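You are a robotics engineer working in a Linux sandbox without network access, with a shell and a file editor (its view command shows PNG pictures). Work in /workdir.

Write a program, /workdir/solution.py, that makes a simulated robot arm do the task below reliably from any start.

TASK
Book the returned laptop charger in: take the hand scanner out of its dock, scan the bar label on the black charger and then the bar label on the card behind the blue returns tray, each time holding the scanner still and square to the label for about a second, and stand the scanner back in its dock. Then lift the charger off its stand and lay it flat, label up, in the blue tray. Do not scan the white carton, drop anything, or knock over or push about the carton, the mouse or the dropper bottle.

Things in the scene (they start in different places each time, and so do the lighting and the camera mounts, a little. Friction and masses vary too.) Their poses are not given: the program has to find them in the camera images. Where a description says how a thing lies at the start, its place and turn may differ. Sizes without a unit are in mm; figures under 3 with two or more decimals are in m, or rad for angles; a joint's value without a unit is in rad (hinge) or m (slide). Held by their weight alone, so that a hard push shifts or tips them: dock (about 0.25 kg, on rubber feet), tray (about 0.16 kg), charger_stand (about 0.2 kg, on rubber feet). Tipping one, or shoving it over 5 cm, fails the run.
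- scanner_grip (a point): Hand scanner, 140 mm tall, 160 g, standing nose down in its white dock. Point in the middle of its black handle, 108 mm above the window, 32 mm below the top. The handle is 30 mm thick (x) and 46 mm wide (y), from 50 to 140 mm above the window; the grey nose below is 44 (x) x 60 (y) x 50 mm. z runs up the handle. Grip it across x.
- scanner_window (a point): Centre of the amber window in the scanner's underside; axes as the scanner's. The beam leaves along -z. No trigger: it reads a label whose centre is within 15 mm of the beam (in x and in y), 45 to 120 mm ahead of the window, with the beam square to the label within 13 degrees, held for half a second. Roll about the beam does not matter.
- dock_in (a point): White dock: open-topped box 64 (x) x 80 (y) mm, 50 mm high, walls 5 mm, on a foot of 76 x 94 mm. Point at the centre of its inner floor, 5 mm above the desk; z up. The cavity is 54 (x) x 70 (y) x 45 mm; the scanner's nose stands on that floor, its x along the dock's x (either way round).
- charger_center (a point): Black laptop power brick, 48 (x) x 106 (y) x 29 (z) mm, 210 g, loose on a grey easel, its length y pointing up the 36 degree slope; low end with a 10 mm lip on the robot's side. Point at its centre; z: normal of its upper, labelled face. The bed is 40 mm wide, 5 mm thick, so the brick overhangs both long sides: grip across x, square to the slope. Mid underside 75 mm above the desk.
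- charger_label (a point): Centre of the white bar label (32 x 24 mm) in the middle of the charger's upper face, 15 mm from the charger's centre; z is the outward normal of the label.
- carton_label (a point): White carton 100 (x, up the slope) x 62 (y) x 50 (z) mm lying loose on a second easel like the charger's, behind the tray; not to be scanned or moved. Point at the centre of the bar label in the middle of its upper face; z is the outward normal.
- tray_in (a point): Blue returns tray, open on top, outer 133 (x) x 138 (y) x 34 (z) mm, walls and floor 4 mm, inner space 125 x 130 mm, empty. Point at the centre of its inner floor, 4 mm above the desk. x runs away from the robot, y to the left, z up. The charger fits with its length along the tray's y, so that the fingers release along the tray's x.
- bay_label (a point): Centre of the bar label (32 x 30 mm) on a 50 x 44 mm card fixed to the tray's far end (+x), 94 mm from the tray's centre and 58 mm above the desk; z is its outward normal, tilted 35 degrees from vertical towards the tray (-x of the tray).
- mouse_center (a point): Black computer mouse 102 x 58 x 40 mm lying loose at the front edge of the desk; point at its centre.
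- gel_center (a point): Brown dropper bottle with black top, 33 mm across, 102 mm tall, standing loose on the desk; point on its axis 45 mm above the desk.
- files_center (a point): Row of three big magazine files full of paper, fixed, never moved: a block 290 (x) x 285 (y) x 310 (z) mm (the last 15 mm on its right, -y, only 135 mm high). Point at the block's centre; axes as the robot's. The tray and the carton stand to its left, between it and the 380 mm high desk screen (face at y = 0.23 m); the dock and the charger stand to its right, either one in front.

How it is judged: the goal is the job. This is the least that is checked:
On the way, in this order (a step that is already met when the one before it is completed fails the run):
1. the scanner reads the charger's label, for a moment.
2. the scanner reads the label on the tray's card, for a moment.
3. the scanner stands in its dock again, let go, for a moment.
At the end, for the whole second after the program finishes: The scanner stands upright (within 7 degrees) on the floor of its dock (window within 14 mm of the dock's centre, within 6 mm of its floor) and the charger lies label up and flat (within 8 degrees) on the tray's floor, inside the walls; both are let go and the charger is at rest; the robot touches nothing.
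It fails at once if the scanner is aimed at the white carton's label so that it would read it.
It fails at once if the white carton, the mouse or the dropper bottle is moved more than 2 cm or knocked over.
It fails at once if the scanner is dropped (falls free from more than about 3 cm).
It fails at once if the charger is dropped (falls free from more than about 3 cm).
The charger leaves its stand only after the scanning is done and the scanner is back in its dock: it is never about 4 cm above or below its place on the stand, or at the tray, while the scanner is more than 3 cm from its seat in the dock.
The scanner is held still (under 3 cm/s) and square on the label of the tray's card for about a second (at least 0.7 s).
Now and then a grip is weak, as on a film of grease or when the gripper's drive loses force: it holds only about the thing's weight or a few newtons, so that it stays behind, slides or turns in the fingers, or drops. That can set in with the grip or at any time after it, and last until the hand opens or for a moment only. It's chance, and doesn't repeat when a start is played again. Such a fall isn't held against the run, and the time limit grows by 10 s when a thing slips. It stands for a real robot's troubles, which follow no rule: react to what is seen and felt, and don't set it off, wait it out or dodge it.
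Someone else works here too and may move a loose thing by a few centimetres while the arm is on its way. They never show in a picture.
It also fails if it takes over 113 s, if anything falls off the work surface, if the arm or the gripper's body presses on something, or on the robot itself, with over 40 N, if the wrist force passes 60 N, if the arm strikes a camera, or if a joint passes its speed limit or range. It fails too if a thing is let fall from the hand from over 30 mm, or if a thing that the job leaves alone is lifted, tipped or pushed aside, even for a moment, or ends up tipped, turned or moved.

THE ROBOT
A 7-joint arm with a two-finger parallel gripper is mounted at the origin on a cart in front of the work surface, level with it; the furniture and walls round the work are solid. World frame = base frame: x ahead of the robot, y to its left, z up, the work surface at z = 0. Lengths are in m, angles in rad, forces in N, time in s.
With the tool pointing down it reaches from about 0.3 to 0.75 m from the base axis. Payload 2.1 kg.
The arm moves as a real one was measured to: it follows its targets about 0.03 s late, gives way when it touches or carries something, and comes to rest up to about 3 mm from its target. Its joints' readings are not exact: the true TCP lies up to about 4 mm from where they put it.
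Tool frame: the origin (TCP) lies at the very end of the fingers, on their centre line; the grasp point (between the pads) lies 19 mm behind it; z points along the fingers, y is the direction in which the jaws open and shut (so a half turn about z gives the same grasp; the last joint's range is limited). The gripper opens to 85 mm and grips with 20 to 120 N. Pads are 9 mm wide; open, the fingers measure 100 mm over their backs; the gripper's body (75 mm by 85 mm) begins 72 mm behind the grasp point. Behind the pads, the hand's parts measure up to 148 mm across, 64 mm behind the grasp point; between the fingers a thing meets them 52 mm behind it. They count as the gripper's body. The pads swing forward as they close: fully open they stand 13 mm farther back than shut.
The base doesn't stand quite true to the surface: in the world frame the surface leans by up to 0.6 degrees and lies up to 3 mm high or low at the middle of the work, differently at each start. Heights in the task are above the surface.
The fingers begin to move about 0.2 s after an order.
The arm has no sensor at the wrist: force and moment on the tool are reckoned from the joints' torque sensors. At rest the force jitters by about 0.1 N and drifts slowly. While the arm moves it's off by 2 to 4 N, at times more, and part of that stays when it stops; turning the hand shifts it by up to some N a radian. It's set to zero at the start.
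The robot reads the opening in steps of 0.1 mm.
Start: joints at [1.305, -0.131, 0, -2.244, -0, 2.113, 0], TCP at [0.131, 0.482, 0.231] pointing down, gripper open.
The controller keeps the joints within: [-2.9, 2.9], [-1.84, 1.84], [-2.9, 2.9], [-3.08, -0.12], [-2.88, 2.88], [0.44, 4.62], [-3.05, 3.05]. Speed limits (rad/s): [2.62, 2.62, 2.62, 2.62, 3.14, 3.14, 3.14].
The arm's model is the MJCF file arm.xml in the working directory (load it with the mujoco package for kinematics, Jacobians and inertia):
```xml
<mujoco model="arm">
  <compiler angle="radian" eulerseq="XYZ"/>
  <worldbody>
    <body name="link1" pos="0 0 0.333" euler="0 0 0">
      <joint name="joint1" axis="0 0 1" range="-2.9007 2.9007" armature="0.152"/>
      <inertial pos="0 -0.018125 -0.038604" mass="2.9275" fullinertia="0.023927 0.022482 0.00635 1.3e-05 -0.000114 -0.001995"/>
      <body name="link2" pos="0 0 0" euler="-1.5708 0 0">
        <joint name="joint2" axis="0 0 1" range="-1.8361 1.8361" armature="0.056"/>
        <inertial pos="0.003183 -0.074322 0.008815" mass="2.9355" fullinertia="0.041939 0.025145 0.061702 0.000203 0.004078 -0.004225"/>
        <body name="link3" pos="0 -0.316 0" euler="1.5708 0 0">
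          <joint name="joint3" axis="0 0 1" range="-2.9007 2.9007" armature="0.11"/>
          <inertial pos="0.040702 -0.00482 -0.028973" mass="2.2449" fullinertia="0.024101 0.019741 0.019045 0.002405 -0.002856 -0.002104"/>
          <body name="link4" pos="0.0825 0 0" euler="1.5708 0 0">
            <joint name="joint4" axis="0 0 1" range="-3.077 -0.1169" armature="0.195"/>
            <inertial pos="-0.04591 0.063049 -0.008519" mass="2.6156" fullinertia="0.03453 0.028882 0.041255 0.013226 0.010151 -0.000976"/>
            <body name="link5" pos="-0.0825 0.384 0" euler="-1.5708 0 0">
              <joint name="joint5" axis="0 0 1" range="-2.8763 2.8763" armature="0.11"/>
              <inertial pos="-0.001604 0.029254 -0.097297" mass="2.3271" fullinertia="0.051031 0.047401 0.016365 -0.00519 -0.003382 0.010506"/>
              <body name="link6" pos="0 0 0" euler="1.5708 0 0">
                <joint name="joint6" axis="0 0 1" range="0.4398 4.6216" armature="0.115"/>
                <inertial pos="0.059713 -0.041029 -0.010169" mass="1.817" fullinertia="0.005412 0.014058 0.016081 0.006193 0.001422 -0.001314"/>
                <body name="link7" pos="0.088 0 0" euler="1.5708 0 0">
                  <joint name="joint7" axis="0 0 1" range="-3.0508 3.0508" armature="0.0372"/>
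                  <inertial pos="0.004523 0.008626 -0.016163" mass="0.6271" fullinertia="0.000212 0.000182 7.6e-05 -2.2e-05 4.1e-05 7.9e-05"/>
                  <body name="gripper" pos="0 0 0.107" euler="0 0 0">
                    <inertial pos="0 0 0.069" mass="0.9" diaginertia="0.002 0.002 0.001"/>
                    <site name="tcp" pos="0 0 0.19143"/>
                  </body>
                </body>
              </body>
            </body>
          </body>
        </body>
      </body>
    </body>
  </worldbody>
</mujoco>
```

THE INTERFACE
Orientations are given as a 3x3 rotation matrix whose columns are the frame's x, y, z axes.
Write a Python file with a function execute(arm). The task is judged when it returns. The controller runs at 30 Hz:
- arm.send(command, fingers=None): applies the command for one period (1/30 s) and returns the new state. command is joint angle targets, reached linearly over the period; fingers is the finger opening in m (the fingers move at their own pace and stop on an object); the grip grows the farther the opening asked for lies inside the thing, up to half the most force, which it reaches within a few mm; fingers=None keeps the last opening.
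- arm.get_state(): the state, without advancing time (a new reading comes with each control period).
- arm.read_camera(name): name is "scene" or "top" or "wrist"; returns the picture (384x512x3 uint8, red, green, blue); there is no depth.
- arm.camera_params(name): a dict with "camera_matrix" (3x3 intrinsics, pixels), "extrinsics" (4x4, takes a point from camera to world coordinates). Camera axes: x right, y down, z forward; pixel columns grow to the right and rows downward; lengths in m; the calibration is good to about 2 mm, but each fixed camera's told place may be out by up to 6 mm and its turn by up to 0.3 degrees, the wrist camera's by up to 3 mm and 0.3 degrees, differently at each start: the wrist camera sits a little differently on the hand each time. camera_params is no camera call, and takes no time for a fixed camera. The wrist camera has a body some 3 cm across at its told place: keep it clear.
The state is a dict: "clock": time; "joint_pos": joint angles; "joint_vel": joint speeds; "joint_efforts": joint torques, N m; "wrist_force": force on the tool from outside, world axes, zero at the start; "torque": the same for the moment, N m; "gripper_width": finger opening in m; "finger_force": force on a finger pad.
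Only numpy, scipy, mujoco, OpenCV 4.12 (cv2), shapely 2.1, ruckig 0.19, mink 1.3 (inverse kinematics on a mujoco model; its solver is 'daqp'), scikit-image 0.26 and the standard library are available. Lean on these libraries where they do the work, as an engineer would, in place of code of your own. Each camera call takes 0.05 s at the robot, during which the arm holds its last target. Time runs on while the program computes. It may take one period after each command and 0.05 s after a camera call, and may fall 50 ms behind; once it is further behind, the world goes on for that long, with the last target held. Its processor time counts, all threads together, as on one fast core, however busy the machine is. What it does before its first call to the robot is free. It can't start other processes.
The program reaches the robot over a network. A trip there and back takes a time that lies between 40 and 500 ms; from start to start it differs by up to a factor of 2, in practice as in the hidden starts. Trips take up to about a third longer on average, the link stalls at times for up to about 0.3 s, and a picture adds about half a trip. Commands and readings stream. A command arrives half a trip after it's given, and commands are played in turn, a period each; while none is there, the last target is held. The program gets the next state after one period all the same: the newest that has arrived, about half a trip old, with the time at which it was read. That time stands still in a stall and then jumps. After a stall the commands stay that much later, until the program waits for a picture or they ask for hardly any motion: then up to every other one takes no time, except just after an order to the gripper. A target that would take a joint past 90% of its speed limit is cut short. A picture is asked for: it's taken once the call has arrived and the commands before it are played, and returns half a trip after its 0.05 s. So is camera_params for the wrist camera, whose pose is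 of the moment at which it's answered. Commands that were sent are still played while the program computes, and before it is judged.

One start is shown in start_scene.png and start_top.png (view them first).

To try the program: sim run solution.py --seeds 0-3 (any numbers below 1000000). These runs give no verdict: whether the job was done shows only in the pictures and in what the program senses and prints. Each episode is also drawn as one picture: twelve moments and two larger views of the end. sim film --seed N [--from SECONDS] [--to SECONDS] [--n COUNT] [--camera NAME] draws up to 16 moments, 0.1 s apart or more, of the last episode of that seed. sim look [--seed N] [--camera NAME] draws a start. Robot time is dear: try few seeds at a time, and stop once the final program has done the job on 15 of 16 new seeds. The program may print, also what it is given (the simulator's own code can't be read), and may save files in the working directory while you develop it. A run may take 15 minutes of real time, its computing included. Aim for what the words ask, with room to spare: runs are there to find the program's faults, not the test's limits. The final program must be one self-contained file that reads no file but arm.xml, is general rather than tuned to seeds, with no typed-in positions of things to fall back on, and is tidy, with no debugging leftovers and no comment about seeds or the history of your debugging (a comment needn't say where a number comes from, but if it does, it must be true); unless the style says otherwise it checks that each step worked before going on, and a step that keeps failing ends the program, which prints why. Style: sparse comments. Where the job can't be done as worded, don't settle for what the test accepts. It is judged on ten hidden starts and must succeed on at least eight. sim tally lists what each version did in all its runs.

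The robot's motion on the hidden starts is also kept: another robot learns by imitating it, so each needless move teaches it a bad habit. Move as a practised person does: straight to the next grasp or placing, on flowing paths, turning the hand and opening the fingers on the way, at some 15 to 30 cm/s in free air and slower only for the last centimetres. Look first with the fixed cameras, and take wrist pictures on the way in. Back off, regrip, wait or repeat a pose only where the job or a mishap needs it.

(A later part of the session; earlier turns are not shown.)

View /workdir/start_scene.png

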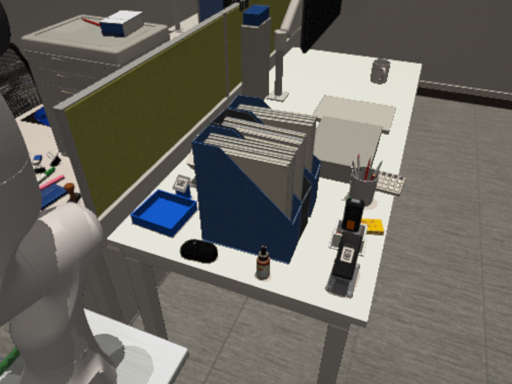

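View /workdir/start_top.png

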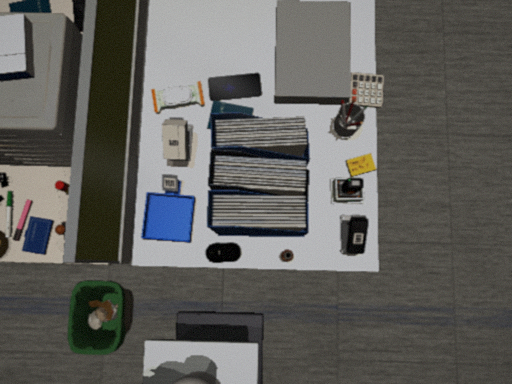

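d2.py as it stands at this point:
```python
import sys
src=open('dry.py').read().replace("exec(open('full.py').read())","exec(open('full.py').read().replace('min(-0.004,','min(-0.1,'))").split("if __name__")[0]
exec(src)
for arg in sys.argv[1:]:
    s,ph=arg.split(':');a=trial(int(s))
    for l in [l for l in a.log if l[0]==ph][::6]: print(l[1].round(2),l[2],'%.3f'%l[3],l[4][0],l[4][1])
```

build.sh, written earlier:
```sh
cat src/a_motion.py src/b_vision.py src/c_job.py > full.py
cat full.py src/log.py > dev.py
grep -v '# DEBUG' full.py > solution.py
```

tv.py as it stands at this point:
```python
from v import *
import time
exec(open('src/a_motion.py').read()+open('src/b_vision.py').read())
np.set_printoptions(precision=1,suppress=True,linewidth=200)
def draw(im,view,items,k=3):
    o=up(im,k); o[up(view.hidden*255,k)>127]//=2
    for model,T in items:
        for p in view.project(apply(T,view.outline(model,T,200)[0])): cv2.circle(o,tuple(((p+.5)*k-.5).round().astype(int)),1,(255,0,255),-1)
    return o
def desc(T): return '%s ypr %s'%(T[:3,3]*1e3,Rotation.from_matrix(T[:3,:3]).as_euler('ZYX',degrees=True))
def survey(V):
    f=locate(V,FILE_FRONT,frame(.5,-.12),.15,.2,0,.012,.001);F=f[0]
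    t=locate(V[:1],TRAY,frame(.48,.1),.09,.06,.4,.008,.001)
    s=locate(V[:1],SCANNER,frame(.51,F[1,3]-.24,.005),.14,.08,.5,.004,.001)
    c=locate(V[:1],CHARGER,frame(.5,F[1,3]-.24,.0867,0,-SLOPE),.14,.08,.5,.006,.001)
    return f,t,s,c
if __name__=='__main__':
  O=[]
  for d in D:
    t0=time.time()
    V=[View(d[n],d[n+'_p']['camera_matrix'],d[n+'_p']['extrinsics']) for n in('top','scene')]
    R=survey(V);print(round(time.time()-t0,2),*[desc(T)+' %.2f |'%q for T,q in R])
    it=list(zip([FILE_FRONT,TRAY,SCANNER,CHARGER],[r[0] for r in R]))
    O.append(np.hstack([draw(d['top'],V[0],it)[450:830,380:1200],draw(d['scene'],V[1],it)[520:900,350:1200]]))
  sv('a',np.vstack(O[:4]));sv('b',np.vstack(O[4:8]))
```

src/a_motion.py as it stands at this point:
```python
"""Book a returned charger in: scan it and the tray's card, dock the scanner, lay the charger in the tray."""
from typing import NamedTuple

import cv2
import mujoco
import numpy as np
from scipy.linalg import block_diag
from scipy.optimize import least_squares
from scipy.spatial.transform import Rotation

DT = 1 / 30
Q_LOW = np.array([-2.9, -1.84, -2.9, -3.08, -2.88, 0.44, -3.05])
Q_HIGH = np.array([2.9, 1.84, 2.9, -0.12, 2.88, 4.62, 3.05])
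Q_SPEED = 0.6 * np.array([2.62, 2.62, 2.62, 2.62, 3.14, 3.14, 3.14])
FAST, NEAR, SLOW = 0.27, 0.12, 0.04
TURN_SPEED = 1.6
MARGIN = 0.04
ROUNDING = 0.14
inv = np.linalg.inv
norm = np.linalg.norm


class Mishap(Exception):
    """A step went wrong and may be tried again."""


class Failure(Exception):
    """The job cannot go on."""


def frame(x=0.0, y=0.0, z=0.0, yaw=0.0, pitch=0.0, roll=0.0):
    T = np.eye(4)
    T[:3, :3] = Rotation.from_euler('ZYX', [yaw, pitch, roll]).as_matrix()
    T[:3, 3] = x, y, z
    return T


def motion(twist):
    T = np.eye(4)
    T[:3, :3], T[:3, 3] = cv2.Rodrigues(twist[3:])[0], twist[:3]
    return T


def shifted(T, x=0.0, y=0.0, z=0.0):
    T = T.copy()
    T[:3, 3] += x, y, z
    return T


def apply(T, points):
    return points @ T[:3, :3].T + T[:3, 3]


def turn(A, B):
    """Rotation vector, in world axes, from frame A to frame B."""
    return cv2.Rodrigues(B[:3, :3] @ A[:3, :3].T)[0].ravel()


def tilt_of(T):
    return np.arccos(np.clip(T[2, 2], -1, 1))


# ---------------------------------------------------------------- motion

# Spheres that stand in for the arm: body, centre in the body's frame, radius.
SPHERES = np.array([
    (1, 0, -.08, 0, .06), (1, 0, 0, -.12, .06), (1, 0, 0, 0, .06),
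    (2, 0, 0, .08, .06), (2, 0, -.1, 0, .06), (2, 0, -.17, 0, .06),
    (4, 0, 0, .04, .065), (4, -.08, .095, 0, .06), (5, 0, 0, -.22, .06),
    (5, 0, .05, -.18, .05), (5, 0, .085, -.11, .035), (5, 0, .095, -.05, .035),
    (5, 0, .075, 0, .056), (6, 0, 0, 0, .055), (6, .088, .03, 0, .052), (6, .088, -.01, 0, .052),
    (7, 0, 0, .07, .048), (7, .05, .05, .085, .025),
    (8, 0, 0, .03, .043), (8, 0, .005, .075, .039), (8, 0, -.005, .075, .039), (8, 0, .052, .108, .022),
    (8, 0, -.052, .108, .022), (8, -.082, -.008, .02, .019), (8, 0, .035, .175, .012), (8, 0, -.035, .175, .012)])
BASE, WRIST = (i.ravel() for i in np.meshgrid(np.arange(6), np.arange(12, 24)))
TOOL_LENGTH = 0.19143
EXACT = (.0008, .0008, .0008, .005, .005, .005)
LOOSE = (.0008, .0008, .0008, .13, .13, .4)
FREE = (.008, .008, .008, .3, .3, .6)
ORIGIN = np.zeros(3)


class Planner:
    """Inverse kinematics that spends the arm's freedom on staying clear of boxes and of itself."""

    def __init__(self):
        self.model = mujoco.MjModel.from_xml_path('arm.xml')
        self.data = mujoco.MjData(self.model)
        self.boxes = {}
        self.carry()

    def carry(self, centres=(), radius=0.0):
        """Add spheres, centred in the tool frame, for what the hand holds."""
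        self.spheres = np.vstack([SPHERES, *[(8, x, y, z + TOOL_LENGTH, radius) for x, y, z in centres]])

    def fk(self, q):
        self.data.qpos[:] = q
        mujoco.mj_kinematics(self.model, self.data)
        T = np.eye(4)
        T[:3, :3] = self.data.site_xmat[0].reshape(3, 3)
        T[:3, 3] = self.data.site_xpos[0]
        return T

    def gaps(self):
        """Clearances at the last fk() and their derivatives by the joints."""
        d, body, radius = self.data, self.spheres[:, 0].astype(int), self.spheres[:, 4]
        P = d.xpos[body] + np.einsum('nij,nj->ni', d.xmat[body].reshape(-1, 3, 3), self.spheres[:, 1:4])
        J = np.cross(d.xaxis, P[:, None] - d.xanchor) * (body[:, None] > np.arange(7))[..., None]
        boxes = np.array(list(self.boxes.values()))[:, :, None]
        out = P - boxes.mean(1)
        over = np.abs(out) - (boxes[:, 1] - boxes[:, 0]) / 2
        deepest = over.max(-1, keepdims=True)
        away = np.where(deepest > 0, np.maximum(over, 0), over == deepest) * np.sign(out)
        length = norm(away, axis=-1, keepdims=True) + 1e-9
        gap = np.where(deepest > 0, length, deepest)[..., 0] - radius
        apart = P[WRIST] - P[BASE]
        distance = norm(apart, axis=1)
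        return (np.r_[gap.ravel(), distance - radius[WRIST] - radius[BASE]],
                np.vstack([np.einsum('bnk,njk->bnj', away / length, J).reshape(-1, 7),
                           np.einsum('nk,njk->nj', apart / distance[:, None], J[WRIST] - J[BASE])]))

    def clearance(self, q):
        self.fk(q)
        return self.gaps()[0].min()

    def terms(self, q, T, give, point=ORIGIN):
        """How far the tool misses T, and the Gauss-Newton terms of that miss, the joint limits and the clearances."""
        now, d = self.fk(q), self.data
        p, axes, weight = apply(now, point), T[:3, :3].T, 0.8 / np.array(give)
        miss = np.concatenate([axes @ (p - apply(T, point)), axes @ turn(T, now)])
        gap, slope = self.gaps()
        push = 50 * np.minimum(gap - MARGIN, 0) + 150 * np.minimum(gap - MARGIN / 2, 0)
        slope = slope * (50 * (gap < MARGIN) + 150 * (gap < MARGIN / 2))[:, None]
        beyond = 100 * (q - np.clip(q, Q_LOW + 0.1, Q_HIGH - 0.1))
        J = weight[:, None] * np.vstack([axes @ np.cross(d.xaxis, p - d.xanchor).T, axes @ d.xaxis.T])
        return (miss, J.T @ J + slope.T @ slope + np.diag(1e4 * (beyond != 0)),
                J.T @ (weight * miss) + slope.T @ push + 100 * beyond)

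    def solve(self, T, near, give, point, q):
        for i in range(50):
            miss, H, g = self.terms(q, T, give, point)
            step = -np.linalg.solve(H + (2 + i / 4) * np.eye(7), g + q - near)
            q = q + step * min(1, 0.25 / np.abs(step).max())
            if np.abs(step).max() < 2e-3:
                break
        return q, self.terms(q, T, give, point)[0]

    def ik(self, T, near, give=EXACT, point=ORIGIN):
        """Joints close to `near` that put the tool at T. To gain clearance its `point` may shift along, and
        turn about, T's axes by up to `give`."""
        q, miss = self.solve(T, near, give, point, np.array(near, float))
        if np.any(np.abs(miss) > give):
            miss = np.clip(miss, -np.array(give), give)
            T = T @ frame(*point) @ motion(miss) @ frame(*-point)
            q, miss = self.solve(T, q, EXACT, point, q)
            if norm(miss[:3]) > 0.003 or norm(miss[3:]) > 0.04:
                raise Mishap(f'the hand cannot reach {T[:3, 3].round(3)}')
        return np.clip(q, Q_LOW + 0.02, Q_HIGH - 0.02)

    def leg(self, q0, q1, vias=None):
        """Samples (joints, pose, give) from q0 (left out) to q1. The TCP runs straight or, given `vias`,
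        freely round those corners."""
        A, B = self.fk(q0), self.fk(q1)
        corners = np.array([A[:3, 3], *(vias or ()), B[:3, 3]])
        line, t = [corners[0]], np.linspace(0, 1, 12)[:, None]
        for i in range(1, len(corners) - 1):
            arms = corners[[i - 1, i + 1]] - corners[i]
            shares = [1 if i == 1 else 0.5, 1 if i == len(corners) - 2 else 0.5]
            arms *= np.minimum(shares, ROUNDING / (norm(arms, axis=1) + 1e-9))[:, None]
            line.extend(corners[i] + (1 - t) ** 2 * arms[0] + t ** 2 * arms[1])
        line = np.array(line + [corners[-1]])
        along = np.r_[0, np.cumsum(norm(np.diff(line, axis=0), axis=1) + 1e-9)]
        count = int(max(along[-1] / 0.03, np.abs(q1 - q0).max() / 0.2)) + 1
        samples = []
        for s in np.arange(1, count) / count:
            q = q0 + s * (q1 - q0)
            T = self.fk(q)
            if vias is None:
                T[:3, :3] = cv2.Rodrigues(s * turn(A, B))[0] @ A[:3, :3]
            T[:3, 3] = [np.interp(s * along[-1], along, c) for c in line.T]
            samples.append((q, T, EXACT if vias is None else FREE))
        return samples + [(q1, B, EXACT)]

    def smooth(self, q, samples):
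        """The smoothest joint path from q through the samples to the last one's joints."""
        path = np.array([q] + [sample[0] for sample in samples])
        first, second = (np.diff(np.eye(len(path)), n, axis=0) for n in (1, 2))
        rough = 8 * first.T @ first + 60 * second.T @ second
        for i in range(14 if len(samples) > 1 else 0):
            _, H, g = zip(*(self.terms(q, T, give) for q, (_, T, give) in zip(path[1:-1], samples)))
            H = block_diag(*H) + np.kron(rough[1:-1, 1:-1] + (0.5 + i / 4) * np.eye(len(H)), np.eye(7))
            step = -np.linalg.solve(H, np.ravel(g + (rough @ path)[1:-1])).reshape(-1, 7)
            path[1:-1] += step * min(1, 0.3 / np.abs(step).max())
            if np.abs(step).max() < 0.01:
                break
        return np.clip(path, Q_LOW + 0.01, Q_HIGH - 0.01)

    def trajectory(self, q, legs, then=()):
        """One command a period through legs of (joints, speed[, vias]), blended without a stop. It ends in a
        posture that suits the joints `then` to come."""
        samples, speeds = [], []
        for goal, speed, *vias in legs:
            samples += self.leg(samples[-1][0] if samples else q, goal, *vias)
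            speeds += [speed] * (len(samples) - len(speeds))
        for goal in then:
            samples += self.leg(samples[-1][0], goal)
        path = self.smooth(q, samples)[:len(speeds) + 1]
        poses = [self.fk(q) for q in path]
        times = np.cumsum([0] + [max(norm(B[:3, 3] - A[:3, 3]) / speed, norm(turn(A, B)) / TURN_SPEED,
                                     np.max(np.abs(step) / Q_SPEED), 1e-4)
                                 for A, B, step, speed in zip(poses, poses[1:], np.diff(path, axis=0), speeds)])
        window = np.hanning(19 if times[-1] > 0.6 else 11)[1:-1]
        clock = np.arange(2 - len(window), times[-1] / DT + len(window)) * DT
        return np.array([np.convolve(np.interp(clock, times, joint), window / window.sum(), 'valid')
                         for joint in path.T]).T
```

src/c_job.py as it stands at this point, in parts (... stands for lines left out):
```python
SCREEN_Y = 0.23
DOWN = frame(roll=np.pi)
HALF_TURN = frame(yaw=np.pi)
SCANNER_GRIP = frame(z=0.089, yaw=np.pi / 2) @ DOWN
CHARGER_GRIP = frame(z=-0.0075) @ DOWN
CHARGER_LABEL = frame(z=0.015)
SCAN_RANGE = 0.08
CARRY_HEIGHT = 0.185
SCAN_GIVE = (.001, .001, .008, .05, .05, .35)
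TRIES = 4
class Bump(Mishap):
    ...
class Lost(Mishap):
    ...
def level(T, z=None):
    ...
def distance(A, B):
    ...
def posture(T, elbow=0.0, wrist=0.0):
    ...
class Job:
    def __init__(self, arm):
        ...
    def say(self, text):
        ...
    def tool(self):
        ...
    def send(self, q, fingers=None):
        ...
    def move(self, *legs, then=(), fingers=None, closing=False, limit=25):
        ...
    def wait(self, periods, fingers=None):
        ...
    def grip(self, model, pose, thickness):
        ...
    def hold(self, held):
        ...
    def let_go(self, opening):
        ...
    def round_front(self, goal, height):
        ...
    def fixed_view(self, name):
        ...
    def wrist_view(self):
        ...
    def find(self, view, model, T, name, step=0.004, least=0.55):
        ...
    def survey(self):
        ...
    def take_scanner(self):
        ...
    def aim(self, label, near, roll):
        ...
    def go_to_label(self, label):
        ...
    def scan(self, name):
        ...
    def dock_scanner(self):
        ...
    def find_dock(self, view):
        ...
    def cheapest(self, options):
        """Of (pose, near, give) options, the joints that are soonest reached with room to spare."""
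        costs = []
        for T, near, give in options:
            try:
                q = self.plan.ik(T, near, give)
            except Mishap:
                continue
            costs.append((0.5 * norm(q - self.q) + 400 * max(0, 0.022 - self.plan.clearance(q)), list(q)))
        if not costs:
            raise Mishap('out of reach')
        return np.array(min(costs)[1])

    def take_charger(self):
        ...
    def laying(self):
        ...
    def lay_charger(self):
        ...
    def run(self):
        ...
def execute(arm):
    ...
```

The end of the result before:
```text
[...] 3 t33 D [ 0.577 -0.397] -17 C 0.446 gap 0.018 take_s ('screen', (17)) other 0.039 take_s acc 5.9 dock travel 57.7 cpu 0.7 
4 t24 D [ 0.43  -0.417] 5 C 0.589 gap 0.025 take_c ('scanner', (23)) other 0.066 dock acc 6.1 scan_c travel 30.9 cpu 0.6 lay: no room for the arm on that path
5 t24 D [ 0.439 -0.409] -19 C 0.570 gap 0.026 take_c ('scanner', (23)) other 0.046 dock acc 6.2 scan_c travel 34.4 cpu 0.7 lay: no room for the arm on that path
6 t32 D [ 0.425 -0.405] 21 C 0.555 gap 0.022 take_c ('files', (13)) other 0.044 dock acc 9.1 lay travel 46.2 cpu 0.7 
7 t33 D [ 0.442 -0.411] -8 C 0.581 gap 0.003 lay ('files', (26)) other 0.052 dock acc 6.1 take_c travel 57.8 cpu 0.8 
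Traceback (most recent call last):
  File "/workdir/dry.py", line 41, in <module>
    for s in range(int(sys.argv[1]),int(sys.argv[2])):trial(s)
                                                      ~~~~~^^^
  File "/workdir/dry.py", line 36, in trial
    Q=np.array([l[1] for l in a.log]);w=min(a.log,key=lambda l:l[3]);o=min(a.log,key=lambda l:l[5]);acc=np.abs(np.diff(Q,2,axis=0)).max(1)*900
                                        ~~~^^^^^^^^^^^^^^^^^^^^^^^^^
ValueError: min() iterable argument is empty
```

```bash
cd /workdir; export OMP_NUM_THREADS=1; python d2.py 8:take_s 4:lay 7:lay 2:lay| sed 's/np.int64//'
```

```text
8 t36 D [ 0.6   -0.388] 16 C 0.424 gap -0.010 take_s ('files', (24)) other 0.047 scan_c acc 9.3 take_s travel 64.3 cpu 0.7 
[ 1.3  -0.13  0.   -2.24  0.    2.11 -0.  ] [0.131 0.482 0.231] 0.190 screen 21
[ 1.29 -0.15  0.   -2.26  0.    2.11 -0.02] [0.135 0.475 0.232] 0.183 screen 21
[ 1.23 -0.22  0.   -2.32  0.02  2.08 -0.13] [0.151 0.441 0.236] 0.149 screen 21
[ 1.14 -0.33 -0.   -2.41  0.03  2.05 -0.31] [0.174 0.393 0.24 ] 0.105 screen 21
[ 1.05 -0.43 -0.01 -2.49  0.02  2.01 -0.52] [0.196 0.344 0.245] 0.070 screen 21
[ 0.98 -0.51 -0.03 -2.54 -0.03  1.97 -0.78] [0.218 0.295 0.249] 0.049 screen 21
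[ 0.93 -0.57 -0.03 -2.58 -0.13  1.91 -1.06] [0.238 0.25  0.253] 0.037 screen 21
[ 0.91 -0.58 -0.02 -2.58 -0.26  1.86 -1.31] [0.256 0.212 0.255] 0.033 screen 21
[ 0.91 -0.54  0.01 -2.58 -0.4   1.79 -1.51] [0.273 0.183 0.257] 0.032 screen 21
[ 0.93 -0.48  0.06 -2.59 -0.57  1.74 -1.62] [0.291 0.164 0.258] 0.034 screen 21
[ 0.95 -0.42  0.12 -2.61 -0.72  1.69 -1.62] [0.306 0.155 0.261] 0.034 screen 21
[ 0.91 -0.42  0.13 -2.6  -0.75  1.67 -1.49] [0.317 0.14  0.271] 0.015 screen 21
[ 0.82 -0.48  0.07 -2.58 -0.71  1.67 -1.35] [0.329 0.104 0.284] 0.015 screen 21
[ 0.72 -0.53  0.01 -2.58 -0.67  1.68 -1.22] [0.337 0.062 0.29 ] 0.016 screen 17
[ 0.63 -0.56 -0.06 -2.6  -0.67  1.7  -1.14] [0.341 0.016 0.283] 0.018 screen 17
[ 0.55 -0.64 -0.17 -2.64 -0.7   1.76 -1.22] [ 0.347 -0.036  0.278] 0.046 files 24
[ 0.48 -0.78 -0.34 -2.69 -0.74  1.86 -1.49] [ 0.351 -0.089  0.278] 0.039 files 21
[ 0.43 -0.88 -0.48 -2.73 -0.84  1.93 -1.81] [ 0.353 -0.14   0.275] 0.044 files 21
[ 0.41 -0.84 -0.49 -2.76 -1.03  1.92 -1.91] [ 0.353 -0.182  0.271] 0.039 files 21
[ 0.39 -0.7  -0.43 -2.75 -1.17  1.89 -1.69] [ 0.362 -0.208  0.275] 0.022 files 21
[ 0.34 -0.57 -0.41 -2.66 -1.21  1.88 -1.42] [ 0.38  -0.242  0.293] 0.005 files 21
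[ 0.26 -0.42 -0.42 -2.53 -1.19  1.91 -1.19] [ 0.396 -0.284  0.304] -0.005 files 24
[ 0.16 -0.27 -0.43 -2.38 -1.02  1.98 -1.11] [ 0.41  -0.312  0.291] 0.010 files 24
[ 0.03 -0.15 -0.41 -2.23 -0.71  2.08 -1.32] [ 0.433 -0.322  0.274] 0.015 files 21
[-0.12 -0.03 -0.36 -2.1  -0.45  2.13 -1.68] [ 0.459 -0.339  0.261] 0.019 files 22
[-0.26  0.13 -0.28 -1.95 -0.27  2.14 -2.02] [ 0.493 -0.362  0.242] 0.024 files 19
[-0.4   0.31 -0.16 -1.73 -0.15  2.08 -2.27] [ 0.538 -0.378  0.219] 0.035 files 19
[-0.52  0.49 -0.05 -1.49 -0.05  1.99 -2.39] [ 0.582 -0.386  0.201] 0.053 files 19
[-0.57  0.56 -0.01 -1.39  0.    1.95 -2.42] [ 0.599 -0.388  0.194] 0.062 files 19
[-0.57  0.56 -0.01 -1.38  0.    1.94 -2.42] [ 0.6   -0.388  0.194] 0.063 files 19
[-0.57  0.57 -0.   -1.38  0.01  1.95 -2.42] [ 0.6   -0.388  0.189] 0.063 files 19
[-0.58  0.6  -0.   -1.39  0.01  1.97 -2.43] [ 0.6   -0.388  0.17 ] 0.062 files 17
[-0.58  0.62  0.   -1.4   0.02  2.01 -2.43] [ 0.6   -0.388  0.146] 0.044 files 17
[-0.58  0.65  0.   -1.42  0.02  2.05 -2.44] [ 0.6   -0.388  0.122] 0.029 files 17
[-0.58  0.67  0.   -1.44  0.02  2.09 -2.44] [ 0.6   -0.388  0.103] 0.023 files 17
[-0.58  0.68  0.   -1.45  0.02  2.1  -2.44] [ 0.599 -0.388  0.095] 0.022 files 17
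[-0.58  0.68  0.   -1.45  0.02  2.1  -2.44] [ 0.599 -0.388  0.094] 0.022 files 17
4 t33 D [ 0.43  -0.417] 5 C 0.589 gap -0.036 lay ('files', (26)) other 0.066 dock acc 10.2 lay travel 47.7 cpu 0.7 
[-0.66  0.57 -0.06 -1.79  0.87  2.52 -1.61] [ 0.598 -0.425  0.084] 0.025 scanner 23
[-0.66  0.56 -0.06 -1.79  0.86  2.51 -1.61] [ 0.596 -0.425  0.087] 0.029 scanner 23
[-0.66  0.52 -0.08 -1.81  0.84  2.48 -1.59] [ 0.591 -0.427  0.109] 0.050 scanner 23
[-0.65  0.43 -0.1  -1.83  0.83  2.45 -1.57] [ 0.588 -0.427  0.156] 0.077 files 13
[-0.65  0.32 -0.11 -1.9   0.94  2.47 -1.6 ] [ 0.589 -0.426  0.21 ] 0.074 files 22
[-0.64  0.2  -0.11 -2.    1.2   2.54 -1.71] [ 0.59  -0.422  0.264] 0.064 files 22
[-0.61  0.07 -0.11 -2.12  1.56  2.58 -1.9 ] [ 0.585 -0.408  0.312] 0.057 files 22
[-0.57 -0.05 -0.14 -2.25  1.88  2.54 -2.16] [ 0.577 -0.376  0.347] 0.051 files 22
[-0.52 -0.15 -0.21 -2.38  1.99  2.42 -2.44] [ 0.564 -0.335  0.365] 0.031 files 26
[-0.45 -0.21 -0.29 -2.44  1.83  2.35 -2.46] [ 0.548 -0.304  0.356] 0.003 files 26
[-0.4  -0.22 -0.36 -2.45  1.7   2.36 -2.17] [ 0.536 -0.293  0.336] -0.018 files 26
[-0.35 -0.24 -0.37 -2.47  1.66  2.36 -1.86] [ 0.536 -0.272  0.332] -0.035 files 26
[-0.3  -0.29 -0.36 -2.51  1.65  2.35 -1.57] [ 0.544 -0.225  0.344] -0.019 files 26
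[-0.25 -0.35 -0.35 -2.55  1.63  2.34 -1.27] [ 0.544 -0.182  0.357] 0.001 files 26
[-0.23 -0.42 -0.36 -2.59  1.6   2.34 -0.94] [ 0.533 -0.164  0.366] 0.011 files 21
[-0.23 -0.48 -0.38 -2.63  1.56  2.34 -0.61] [ 0.519 -0.154  0.37 ] 0.012 files 21
[-0.22 -0.52 -0.39 -2.66  1.51  2.31 -0.27] [ 0.507 -0.138  0.371] 0.020 files 21
[-0.24 -0.52 -0.36 -2.63  1.36  2.22  0.01] [ 0.503 -0.106  0.38 ] 0.034 files 24
[-0.27 -0.52 -0.26 -2.55  1.15  2.11  0.11] [ 0.495 -0.057  0.388] 0.044 files 24
[-0.3  -0.53 -0.12 -2.5   0.97  2.04  0.18] [ 0.48  -0.005  0.383] 0.044 files 24
[-0.32 -0.55  0.05 -2.47  0.82  2.02  0.31] [0.466 0.044 0.368] 0.044 files 28
[-0.33 -0.53  0.21 -2.45  0.7   2.03  0.5 ] [0.455 0.083 0.337] 0.056 files 28
[-0.34 -0.46  0.34 -2.45  0.59  2.07  0.76] [0.449 0.104 0.29 ] 0.068 files 21
[-0.36 -0.37  0.46 -2.46  0.48  2.16  1.06] [0.447 0.11  0.237] 0.061 screen 26
[-0.39 -0.26  0.55 -2.48  0.37  2.27  1.35] [0.447 0.11  0.183] 0.045 screen 23
[-0.41 -0.16  0.62 -2.5   0.27  2.38  1.54] [0.446 0.112 0.142] 0.034 screen 23
[-0.42 -0.13  0.64 -2.51  0.25  2.41  1.58] [0.446 0.113 0.13 ] 0.032 screen 23
[-0.42 -0.13  0.64 -2.51  0.25  2.41  1.59] [0.446 0.113 0.13 ] 0.032 screen 23
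[-0.42 -0.1   0.63 -2.51  0.24  2.43  1.6 ] [0.446 0.112 0.12 ] 0.031 screen 12
[-0.43 -0.03  0.63 -2.53  0.2   2.51  1.63] [0.447 0.11  0.094] 0.026 screen 12
[-0.43  0.05  0.64 -2.55  0.11  2.6   1.68] [0.446 0.111 0.067] 0.025 screen 12
[-0.43  0.11  0.64 -2.55  0.04  2.66  1.72] [0.446 0.112 0.046] 0.028 screen 12
[-0.44  0.17  0.63 -2.55 -0.04  2.71  1.77] [0.446 0.112 0.029] 0.032 screen 23
[-0.44  0.21  0.62 -2.55 -0.09  2.74  1.81] [0.446 0.112 0.018] 0.032 screen 23
[-0.44  0.23  0.62 -2.55 -0.12  2.75  1.83] [0.446 0.113 0.012] 0.031 screen 23
[-0.44  0.24  0.61 -2.55 -0.13  2.76  1.84] [0.446 0.113 0.01 ] 0.031 screen 23
[-0.44  0.24  0.61 -2.55 -0.13  2.76  1.84] [0.446 0.113 0.01 ] 0.031 screen 23
[-0.44  0.23  0.61 -2.55 -0.13  2.75  1.84] [0.446 0.113 0.011] 0.031 screen 23
[-0.41  0.15  0.6  -2.55 -0.01  2.69  1.76] [0.446 0.112 0.034] 0.031 screen 12
[-0.34  0.03  0.55 -2.55  0.12  2.59  1.67] [0.446 0.112 0.07 ] 0.023 screen 12
[-0.28 -0.04  0.5  -2.54  0.18  2.51  1.63] [0.446 0.113 0.098] 0.022 screen 12
7 t33 D [ 0.442 -0.411] -8 C 0.581 gap 0.003 lay ('files', (26)) other 0.052 dock acc 6.1 take_c travel 57.8 cpu 0.8 
[-1.17  0.9   0.89 -1.43  2.28  3.78 -2.86] [ 0.596 -0.396  0.089] 0.017 files 15
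[-1.18  0.9   0.9  -1.43  2.28  3.79 -2.86] [ 0.595 -0.395  0.092] 0.018 files 15
[-1.22  0.9   0.97 -1.43  2.28  3.84 -2.88] [ 0.59  -0.393  0.113] 0.025 files 22
[-1.3   0.91  1.1  -1.37  2.32  3.93 -2.93] [ 0.588 -0.393  0.16 ] 0.029 files 22
[-1.39  0.84  1.17 -1.41  2.38  3.92 -2.93] [ 0.587 -0.396  0.216] 0.031 files 22
[-1.46  0.62  1.16 -1.56  2.44  3.77 -2.87] [ 0.588 -0.391  0.27 ] 0.026 files 22
[-1.46  0.33  1.09 -1.77  2.49  3.56 -2.74] [ 0.588 -0.377  0.311] 0.034 files 23
[-1.42  0.01  0.98 -1.99  2.57  3.3  -2.54] [ 0.584 -0.352  0.345] 0.027 files 26
[-1.32 -0.25  0.87 -2.2   2.68  3.05 -2.27] [ 0.576 -0.317  0.375] 0.003 files 26
[-1.21 -0.42  0.78 -2.38  2.74  2.87 -1.97] [ 0.566 -0.276  0.391] 0.019 files 26
[-1.08 -0.54  0.7  -2.52  2.66  2.74 -1.63] [ 0.557 -0.228  0.395] 0.028 files 26
[-0.96 -0.63  0.64 -2.62  2.45  2.68 -1.31] [ 0.549 -0.174  0.395] 0.032 files 26
[-0.84 -0.7   0.59 -2.68  2.23  2.64 -1.04] [ 0.541 -0.12   0.393] 0.034 files 26
[-0.72 -0.76  0.55 -2.73  2.01  2.61 -0.78] [ 0.532 -0.067  0.391] 0.036 files 26
[-0.61 -0.8   0.51 -2.75  1.8   2.58 -0.49] [ 0.522 -0.014  0.385] 0.041 files 24
[-0.52 -0.78  0.48 -2.74  1.56  2.53 -0.17] [0.513 0.037 0.369] 0.039 files 24
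[-0.45 -0.69  0.47 -2.68  1.28  2.47  0.2 ] [0.507 0.077 0.338] 0.043 files 21
[-0.42 -0.54  0.47 -2.6   0.98  2.43  0.57] [0.503 0.099 0.294] 0.052 files 21
[-0.39 -0.36  0.48 -2.51  0.69  2.4   0.95] [0.502 0.105 0.246] 0.055 files 19
[-0.36 -0.18  0.48 -2.42  0.4   2.39  1.31] [0.501 0.105 0.195] 0.054 files 17
[-0.33 -0.03  0.49 -2.37  0.19  2.4   1.58] [0.502 0.105 0.149] 0.036 files 17
[-0.31  0.02  0.48 -2.36  0.12  2.42  1.67] [0.502 0.105 0.131] 0.033 files 17
[-0.31  0.03  0.48 -2.36  0.12  2.42  1.67] [0.502 0.105 0.13 ] 0.033 files 17
[-0.3   0.04  0.48 -2.36  0.11  2.43  1.68] [0.502 0.106 0.123] 0.031 files 17
[-0.28  0.09  0.45 -2.38  0.08  2.5   1.7 ] [0.502 0.106 0.099] 0.028 files 17
[-0.24  0.16  0.41 -2.39  0.05  2.57  1.71] [0.502 0.106 0.071] 0.027 files 17
[-0.21  0.21  0.38 -2.39  0.03  2.62  1.72] [0.502 0.105 0.05 ] 0.026 files 17
[-0.19  0.25  0.35 -2.39  0.01  2.67  1.73] [0.502 0.105 0.032] 0.026 files 17
[-0.17  0.28  0.33 -2.39  0.01  2.7   1.73] [0.502 0.105 0.02 ] 0.026 files 17
[-0.16  0.3   0.32 -2.39  0.    2.71  1.73] [0.502 0.105 0.013] 0.026 files 17
[-0.15  0.3   0.31 -2.39  0.    2.72  1.73] [0.502 0.105 0.01 ] 0.026 files 17
[-0.15  0.31  0.31 -2.39  0.    2.72  1.73] [0.502 0.105 0.01 ] 0.026 files 17
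[-0.15  0.3   0.31 -2.39  0.    2.72  1.73] [0.502 0.105 0.01 ] 0.026 files 17
[-0.17  0.26  0.33 -2.39  0.02  2.67  1.73] [0.502 0.105 0.028] 0.026 files 17
[-0.21  0.17  0.38 -2.39  0.06  2.59  1.71] [0.502 0.105 0.064] 0.026 files 17
[-0.23  0.1   0.41 -2.38  0.09  2.51  1.69] [0.502 0.105 0.096] 0.026 files 17
2 t33 D [ 0.579 -0.416] 4 C 0.447 gap 0.017 dock ('files', (26)) other 0.040 take_s acc 7.7 dock travel 57.2 cpu 0.7 
[-0.79  0.25  0.07 -2.32  1.51  2.87 -1.93] [ 0.451 -0.401  0.08 ] 0.025 low files 22
[-0.79  0.23  0.07 -2.33  1.5   2.87 -1.92] [ 0.449 -0.401  0.083] 0.027 low files 22
[-0.8   0.17  0.07 -2.37  1.44  2.86 -1.87] [ 0.443 -0.4    0.105] 0.039 files 22
[-0.82  0.05  0.06 -2.41  1.3   2.82 -1.74] [ 0.441 -0.4    0.152] 0.041 files 22
[-0.85 -0.06  0.05 -2.42  1.13  2.72 -1.54] [ 0.442 -0.4    0.206] 0.043 files 22
[-0.88 -0.15  0.03 -2.39  0.95  2.58 -1.29] [ 0.442 -0.397  0.26 ] 0.047 files 22
[-0.9  -0.22  0.02 -2.33  0.79  2.42 -1.03] [ 0.442 -0.386  0.312] 0.059 files 25
[-0.9  -0.29  0.03 -2.27  0.67  2.27 -0.78] [ 0.441 -0.358  0.355] 0.046 files 26
[-0.88 -0.35  0.05 -2.23  0.59  2.12 -0.56] [ 0.44  -0.313  0.38 ] 0.043 files 26
[-0.85 -0.39  0.08 -2.22  0.55  2.01 -0.37] [ 0.439 -0.26   0.389] 0.054 files 26
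[-0.81 -0.43  0.11 -2.23  0.53  1.92 -0.2 ] [ 0.439 -0.206  0.39 ] 0.059 files 26
[-0.76 -0.47  0.15 -2.24  0.52  1.85 -0.05] [ 0.438 -0.152  0.39 ] 0.061 files 27
[-0.7  -0.51  0.19 -2.25  0.51  1.82  0.1 ] [ 0.438 -0.098  0.39 ] 0.061 files 27
[-0.63 -0.54  0.24 -2.27  0.51  1.8   0.26] [ 0.437 -0.044  0.389] 0.059 files 28
[-0.56 -0.57  0.3  -2.29  0.5   1.82  0.45] [0.437 0.008 0.38 ] 0.049 files 28
[-0.49 -0.56  0.37 -2.33  0.49  1.87  0.66] [0.437 0.053 0.355] 0.039 files 28
[-0.43 -0.51  0.43 -2.38  0.45  1.96  0.88] [0.436 0.082 0.312] 0.044 files 28
[-0.39 -0.44  0.49 -2.43  0.39  2.07  1.12] [0.436 0.093 0.26 ] 0.053 files 28
[-0.37 -0.34  0.53 -2.48  0.3   2.2   1.36] [0.436 0.094 0.206] 0.048 screen 23
[-0.36 -0.23  0.57 -2.52  0.2   2.33  1.54] [0.436 0.094 0.156] 0.039 screen 23
[-0.36 -0.17  0.58 -2.54  0.16  2.4   1.62] [0.435 0.095 0.132] 0.032 screen 12
[-0.36 -0.17  0.58 -2.55  0.15  2.4   1.62] [0.435 0.096 0.13 ] 0.031 screen 12
[-0.36 -0.15  0.58 -2.55  0.15  2.41  1.63] [0.435 0.095 0.126] 0.030 screen 12
[-0.36 -0.09  0.57 -2.56  0.12  2.47  1.66] [0.436 0.094 0.104] 0.026 screen 12
[-0.36 -0.01  0.57 -2.58  0.04  2.56  1.71] [0.436 0.094 0.075] 0.026 screen 12
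[-0.37  0.05  0.57 -2.59 -0.04  2.63  1.76] [0.435 0.095 0.053] 0.030 screen 12
[-0.38  0.11  0.57 -2.59 -0.12  2.68  1.82] [0.435 0.095 0.034] 0.035 screen 23
[-0.4   0.16  0.57 -2.58 -0.19  2.71  1.87] [0.435 0.095 0.021] 0.035 screen 23
[-0.41  0.19  0.58 -2.58 -0.23  2.73  1.9 ] [0.435 0.096 0.013] 0.035 screen 23
[-0.41  0.2   0.58 -2.58 -0.25  2.74  1.92] [0.435 0.096 0.01 ] 0.035 screen 23
[-0.41  0.2   0.58 -2.58 -0.26  2.74  1.92] [0.435 0.096 0.01 ] 0.035 screen 23
[-0.41  0.2   0.58 -2.58 -0.26  2.74  1.92] [0.435 0.096 0.01 ] 0.035 screen 23
[-0.38  0.15  0.56 -2.58 -0.18  2.71  1.86] [0.435 0.095 0.022] 0.035 screen 23
[-0.28  0.03  0.48 -2.58 -0.02  2.62  1.75] [0.435 0.095 0.058] 0.028 screen 12
[-0.17 -0.06  0.39 -2.57  0.05  2.52  1.69] [0.435 0.095 0.092] 0.024 screen 12
[-0.15 -0.08  0.37 -2.57  0.06  2.5   1.69] [0.435 0.096 0.1  ] 0.024 screen 12
```

```bash
cd /workdir; python - <<'E'
s=open('src/a_motion.py').read()
s=s.replace('''        samples = []
        for s in np.arange(1, count) / count:
            q = q0 + s * (q1 - q0)
            T = self.fk(q)
            if vias is None:
                T[:3, :3] = cv2.Rodrigues(s * turn(A, B))[0] @ A[:3, :3]
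            T[:3, 3] = [np.interp(s * along[-1], along, c) for c in line.T]
            samples.append((q, T, EXACT if vias is None else FREE))
''','''        # The hand leans the short way, and twists the way that the joints' ranges call for.
        lean = Rotation.align_vectors(B[:3, 2], A[:3, 2])[0].as_rotvec()
        rest = A[:3, :3].T @ cv2.Rodrigues(-lean)[0] @ B[:3, :3]
        frames = [self.fk(q) for q in np.linspace(q0, q1, 7)]
        twist = np.unwrap([sum(turn(a, b) @ a[:3, 2] for a, b in zip(frames, frames[1:])),
                           np.arctan2(rest[1, 0], rest[0, 0])])[1]
        samples = []
        for s in np.arange(1, count) / count:
            T = motion(np.r_[ORIGIN, s * lean]) @ A @ motion(np.r_[ORIGIN, 0, 0, s * twist])
            T[:3, 3] = [np.interp(s * along[-1], along, c) for c in line.T]
            samples.append((q0 + s * (q1 - q0), T, EXACT if vias is None else FREE))
''')
s=s.replace("def terms(self, q, T, give, point=ORIGIN):","def terms(self, q, T, give, point=ORIGIN, wary=True):").replace("gap, slope = self.gaps()\n        push","gap, slope = self.gaps() if wary else (np.zeros(0), np.zeros((0, 7)))\n        push")
s=s.replace("for i in range(14 if","for i in range(18 if").replace("self.terms(q, T, give) for q","self.terms(q, T, give, wary=i > 3) for q").replace("            if np.abs(step).max() < 0.01:","            if i > 3 and np.abs(step).max() < 0.01:").replace("(0.5 + i / 4) * np.eye(len(H))","(2 + i / 2) * np.eye(len(H))").replace("min(1, 0.3 / np.abs(step).max())","min(1, (0.15 if i > 3 else 0.5) / np.abs(step).max())")
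s=s.replace("FREE = (.008, .008, .008, .3, .3, .6)","FREE = (.008, .008, .008, .15, .15, .4)")
open('src/a_motion.py','w').write(s)
s=open('src/c_job.py').read()
s=s.replace("(0.5 * norm(q - self.q) + 400 * max(0, 0.022","(0.5 * norm(q - self.q) + 0.4 * abs(q[4]) + 400 * max(0, 0.02")
open('src/c_job.py','w').write(s)
E
sh build.sh; export OMP_NUM_THREADS=1; python dry.py 0 60 | sed 's/np.int64//'
```

```text
0 t32 D [ 0.423 -0.419] 13 C 0.535 gap 0.018 take_c ('files', (13)) other 0.033 dock acc 7.1 lay travel 40.9 cpu 0.6 
1 t32 D [ 0.444 -0.382] -8 C 0.559 gap 0.021 scan_t ('files', (27)) other 0.037 dock acc 9.1 lay travel 43.3 cpu 0.5 
2 t33 D [ 0.579 -0.416] 4 C 0.447 gap 0.024 lay ('screen', (12)) other 0.040 take_s acc 6.4 lay travel 48.5 cpu 0.4 
3 t34 D [ 0.577 -0.397] -17 C 0.446 gap 0.026 dock ('files', (12)) other 0.039 take_s acc 5.2 lay travel 53.7 cpu 0.6 
4 t32 D [ 0.43  -0.417] 5 C 0.589 gap 0.019 lay ('screen', (17)) other 0.066 dock acc 9.4 lay travel 48.0 cpu 0.6 
5 t32 D [ 0.439 -0.409] -19 C 0.570 gap 0.018 lay ('screen', (12)) other 0.046 dock acc 9.4 lay travel 49.5 cpu 0.6 
6 t32 D [ 0.425 -0.405] 21 C 0.555 gap 0.020 scan_t ('files', (27)) other 0.044 dock acc 9.1 lay travel 45.2 cpu 0.6 
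7 t33 D [ 0.442 -0.411] -8 C 0.581 gap 0.014 scan_t ('files', (27)) other 0.052 dock acc 5.7 scan_c travel 58.3 cpu 0.7 
8 t33 D [ 0.6   -0.388] 16 C 0.424 gap 0.022 take_s ('files', (17)) other 0.048 scan_c acc 5.2 dock travel 46.9 cpu 0.4 
9 t32 D [ 0.424 -0.389] 9 C 0.568 gap 0.019 scan_t ('files', (27)) other 0.054 dock acc 6.2 scan_c travel 38.8 cpu 0.6 
10 t32 D [ 0.421 -0.414] 1 C 0.580 gap 0.020 scan_t ('files', (27)) other 0.068 dock acc 7.2 lay travel 40.6 cpu 0.5 
11 t33 D [ 0.585 -0.419] -15 C 0.437 gap 0.014 lay ('screen', (12)) other 0.049 dock acc 9.2 lay travel 48.5 cpu 0.7 
12 t34 D [ 0.598 -0.413] -6 C 0.419 gap 0.029 dock ('files', (12)) other 0.048 scan_c acc 5.3 dock travel 54.6 cpu 0.6 
13 t32 D [ 0.441 -0.41 ] -18 C 0.583 gap 0.018 lay ('screen', (12)) other 0.058 dock acc 7.2 lay travel 49.6 cpu 0.6 
14 t32 D [ 0.426 -0.386] 6 C 0.574 gap 0.020 scan_t ('files', (27)) other 0.059 dock acc 7.4 lay travel 39.7 cpu 0.5 
15 t32 D [ 0.439 -0.418] 3 C 0.563 gap 0.020 lay ('screen', (17)) other 0.038 dock acc 9.4 lay travel 46.5 cpu 0.5 
16 t32 D [ 0.428 -0.406] 5 C 0.543 gap 0.022 lay ('screen', (12)) other 0.034 scan_c acc 6.8 lay travel 39.6 cpu 0.5 
17 t32 D [ 0.42  -0.405] -12 C 0.563 gap 0.019 scan_t ('files', (27)) other 0.057 dock acc 7.8 lay travel 46.0 cpu 0.5 
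18 t34 D [ 0.592 -0.417] 20 C 0.423 gap 0.020 lay ('screen', (12)) other 0.049 scan_c acc 6.7 lay travel 46.8 cpu 0.5 
19 t33 D [ 0.598 -0.418] -8 C 0.422 gap 0.025 lay ('screen', (12)) other 0.050 dock acc 5.0 take_c travel 46.6 cpu 0.5 
20 t34 D [ 0.584 -0.399] -4 C 0.415 gap 0.025 scan_t ('files', (26)) other 0.051 scan_c acc 6.0 lay travel 47.2 cpu 0.5 
21 t32 D [ 0.433 -0.416] 6 C 0.576 gap 0.016 take_c ('low files', (22)) other 0.056 dock acc 6.4 lay travel 50.6 cpu 0.7 
22 t33 D [ 0.576 -0.394] -2 C 0.414 gap 0.025 scan_t ('files', (26)) other 0.050 dock acc 4.1 take_c travel 45.6 cpu 0.4 
23 t32 D [ 0.434 -0.415] 7 C 0.550 gap 0.016 scan_t ('files', (27)) other 0.032 dock acc 6.1 take_c travel 49.4 cpu 0.6 
24 t34 D [ 0.582 -0.4  ] 3 C 0.436 gap 0.027 dock ('files', (12)) other 0.049 dock acc 5.3 dock travel 55.4 cpu 0.6 
25 t33 D [ 0.57  -0.405] -21 C 0.420 gap 0.024 scan_t ('files', (26)) other 0.049 scan_c acc 5.0 scan_t travel 50.5 cpu 0.5 
26 t34 D [ 0.577 -0.391] 13 C 0.413 gap 0.014 lay ('screen', (12)) other 0.049 scan_c acc 5.2 lay travel 46.8 cpu 0.5 
27 t32 D [ 0.424 -0.407] 18 C 0.541 gap 0.015 scan_t ('files', (27)) other 0.032 dock acc 6.2 take_c travel 48.5 cpu 0.6 
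28 t32 D [ 0.442 -0.419] -19 C 0.581 gap 0.021 scan_t ('files', (27)) other 0.050 dock acc 6.4 lay travel 39.7 cpu 0.4 
29 t33 D [ 0.585 -0.409] -16 C 0.433 gap 0.023 scan_t ('files', (26)) other 0.049 dock acc 4.9 dock travel 46.7 cpu 0.4 
30 t33 D [ 0.583 -0.396] 12 C 0.414 gap 0.017 lay ('screen', (12)) other 0.049 dock acc 9.1 lay travel 46.6 cpu 0.5 
31 t32 D [ 0.417 -0.401] 8 C 0.569 gap 0.019 scan_t ('files', (27)) other 0.074 dock acc 9.4 lay travel 47.9 cpu 0.5 
32 t33 D [ 0.587 -0.407] 8 C 0.427 gap 0.023 lay ('screen', (12)) other 0.049 dock acc 7.7 lay travel 48.3 cpu 0.5 
33 t33 D [ 0.587 -0.41 ] 4 C 0.451 gap 0.026 scan_t ('files', (26)) other 0.044 take_s acc 4.5 dock travel 48.1 cpu 0.5 
34 t33 D [ 0.596 -0.394] -1 C 0.421 gap 0.023 lay ('files', (23)) other 0.049 dock acc 5.9 lay travel 44.8 cpu 0.5 
35 t34 D [ 0.584 -0.382] -17 C 0.452 gap 0.026 lay ('screen', (12)) other 0.051 scan_c acc 6.4 lay travel 44.0 cpu 0.5 
36 t33 D [ 0.582 -0.404] 8 C 0.450 gap 0.025 scan_t ('files', (26)) other 0.038 take_s acc 4.2 dock travel 47.8 cpu 0.5 
37 t32 D [ 0.435 -0.392] -8 C 0.548 gap 0.023 scan_t ('files', (27)) other 0.033 dock acc 6.3 scan_c travel 49.2 cpu 0.5 
38 t33 D [ 0.577 -0.395] 18 C 0.442 gap 0.018 lay ('screen', (12)) other 0.049 dock acc 4.9 scan_c travel 47.9 cpu 0.5 
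39 t32 D [ 0.431 -0.408] 3 C 0.548 gap 0.017 scan_t ('files', (27)) other 0.032 dock acc 6.1 take_c travel 48.7 cpu 0.6 
40 t32 D [ 0.436 -0.418] 8 C 0.587 gap 0.016 scan_t ('files', (27)) other 0.063 dock acc 9.4 lay travel 47.2 cpu 0.5 
41 t32 D [ 0.438 -0.387] 15 C 0.553 gap 0.020 lay ('screen', (12)) other 0.033 scan_c acc 8.1 lay travel 41.4 cpu 0.6 
42 t31 D [ 0.428 -0.392] -17 C 0.583 gap 0.017 scan_t ('files', (27)) other 0.068 dock acc 6.5 lay travel 48.5 cpu 0.6 
43 t32 D [ 0.416 -0.386] 4 C 0.528 gap 0.023 scan_t ('files', (27)) other 0.032 scan_c acc 9.4 lay travel 46.2 cpu 0.5 
44 t33 D [ 0.578 -0.381] -14 C 0.428 gap 0.025 lay ('files', (23)) other 0.048 dock acc 9.4 lay travel 50.1 cpu 0.6 
45 t32 D [ 0.431 -0.388] 0 C 0.578 gap 0.019 scan_t ('files', (27)) other 0.057 dock acc 8.1 lay travel 39.3 cpu 0.6 
46 t32 D [ 0.417 -0.395] 18 C 0.544 gap 0.022 scan_t ('files', (27)) other 0.044 scan_c acc 7.4 lay travel 40.9 cpu 0.6 
47 t32 D [ 0.438 -0.416] 20 C 0.567 gap 0.014 lay ('files', (23)) other 0.042 scan_c acc 5.0 scan_c travel 48.4 cpu 0.6 
48 t33 D [ 0.588 -0.392] 6 C 0.433 gap 0.027 scan_t ('files', (26)) other 0.049 dock acc 8.9 lay travel 49.5 cpu 0.5 
49 t34 D [ 0.588 -0.395] 7 C 0.428 gap 0.025 lay ('files', (23)) other 0.048 scan_c acc 5.4 lay travel 51.1 cpu 0.5 
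50 t32 D [ 0.44  -0.381] -11 C 0.572 gap 0.017 scan_t ('files', (27)) other 0.047 dock acc 8.4 lay travel 46.9 cpu 0.6 
51 t32 D [ 0.424 -0.411] 12 C 0.548 gap 0.022 lay ('screen', (12)) other 0.041 scan_c acc 7.5 lay travel 41.7 cpu 0.6 
52 t32 D [ 0.432 -0.42 ] 2 C 0.567 gap 0.015 take_c ('low files', (22)) other 0.049 dock acc 6.2 take_c travel 53.1 cpu 0.7 
53 t33 D [ 0.592 -0.383] -17 C 0.425 gap 0.023 lay ('screen', (12)) other 0.049 dock acc 7.5 lay travel 46.1 cpu 0.5 
54 t34 D [ 0.586 -0.397] -18 C 0.414 gap 0.026 dock ('files', (12)) other 0.048 scan_c acc 5.4 dock travel 52.2 cpu 0.6 
55 t32 D [ 0.441 -0.411] -0 C 0.560 gap 0.019 scan_t ('files', (27)) other 0.036 dock acc 6.2 scan_c travel 39.8 cpu 0.6 
56 t32 D [ 0.416 -0.391] 2 C 0.589 gap 0.020 scan_t ('files', (27)) other 0.080 scan_c acc 9.4 lay travel 45.9 cpu 0.6 
57 t32 D [ 0.429 -0.406] -5 C 0.582 gap 0.019 scan_t ('files', (27)) other 0.067 dock acc 7.1 lay travel 45.8 cpu 0.6 
58 t34 D [ 0.596 -0.412] 15 C 0.421 gap 0.013 lay ('screen', (12)) other 0.049 scan_c acc 5.4 dock travel 48.4 cpu 0.5 
59 t32 D [ 0.44  -0.405] -13 C 0.554 gap 0.020 scan_t ('files', (27)) other 0.037 dock acc 5.8 lay travel 48.6 cpu 0.6
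```

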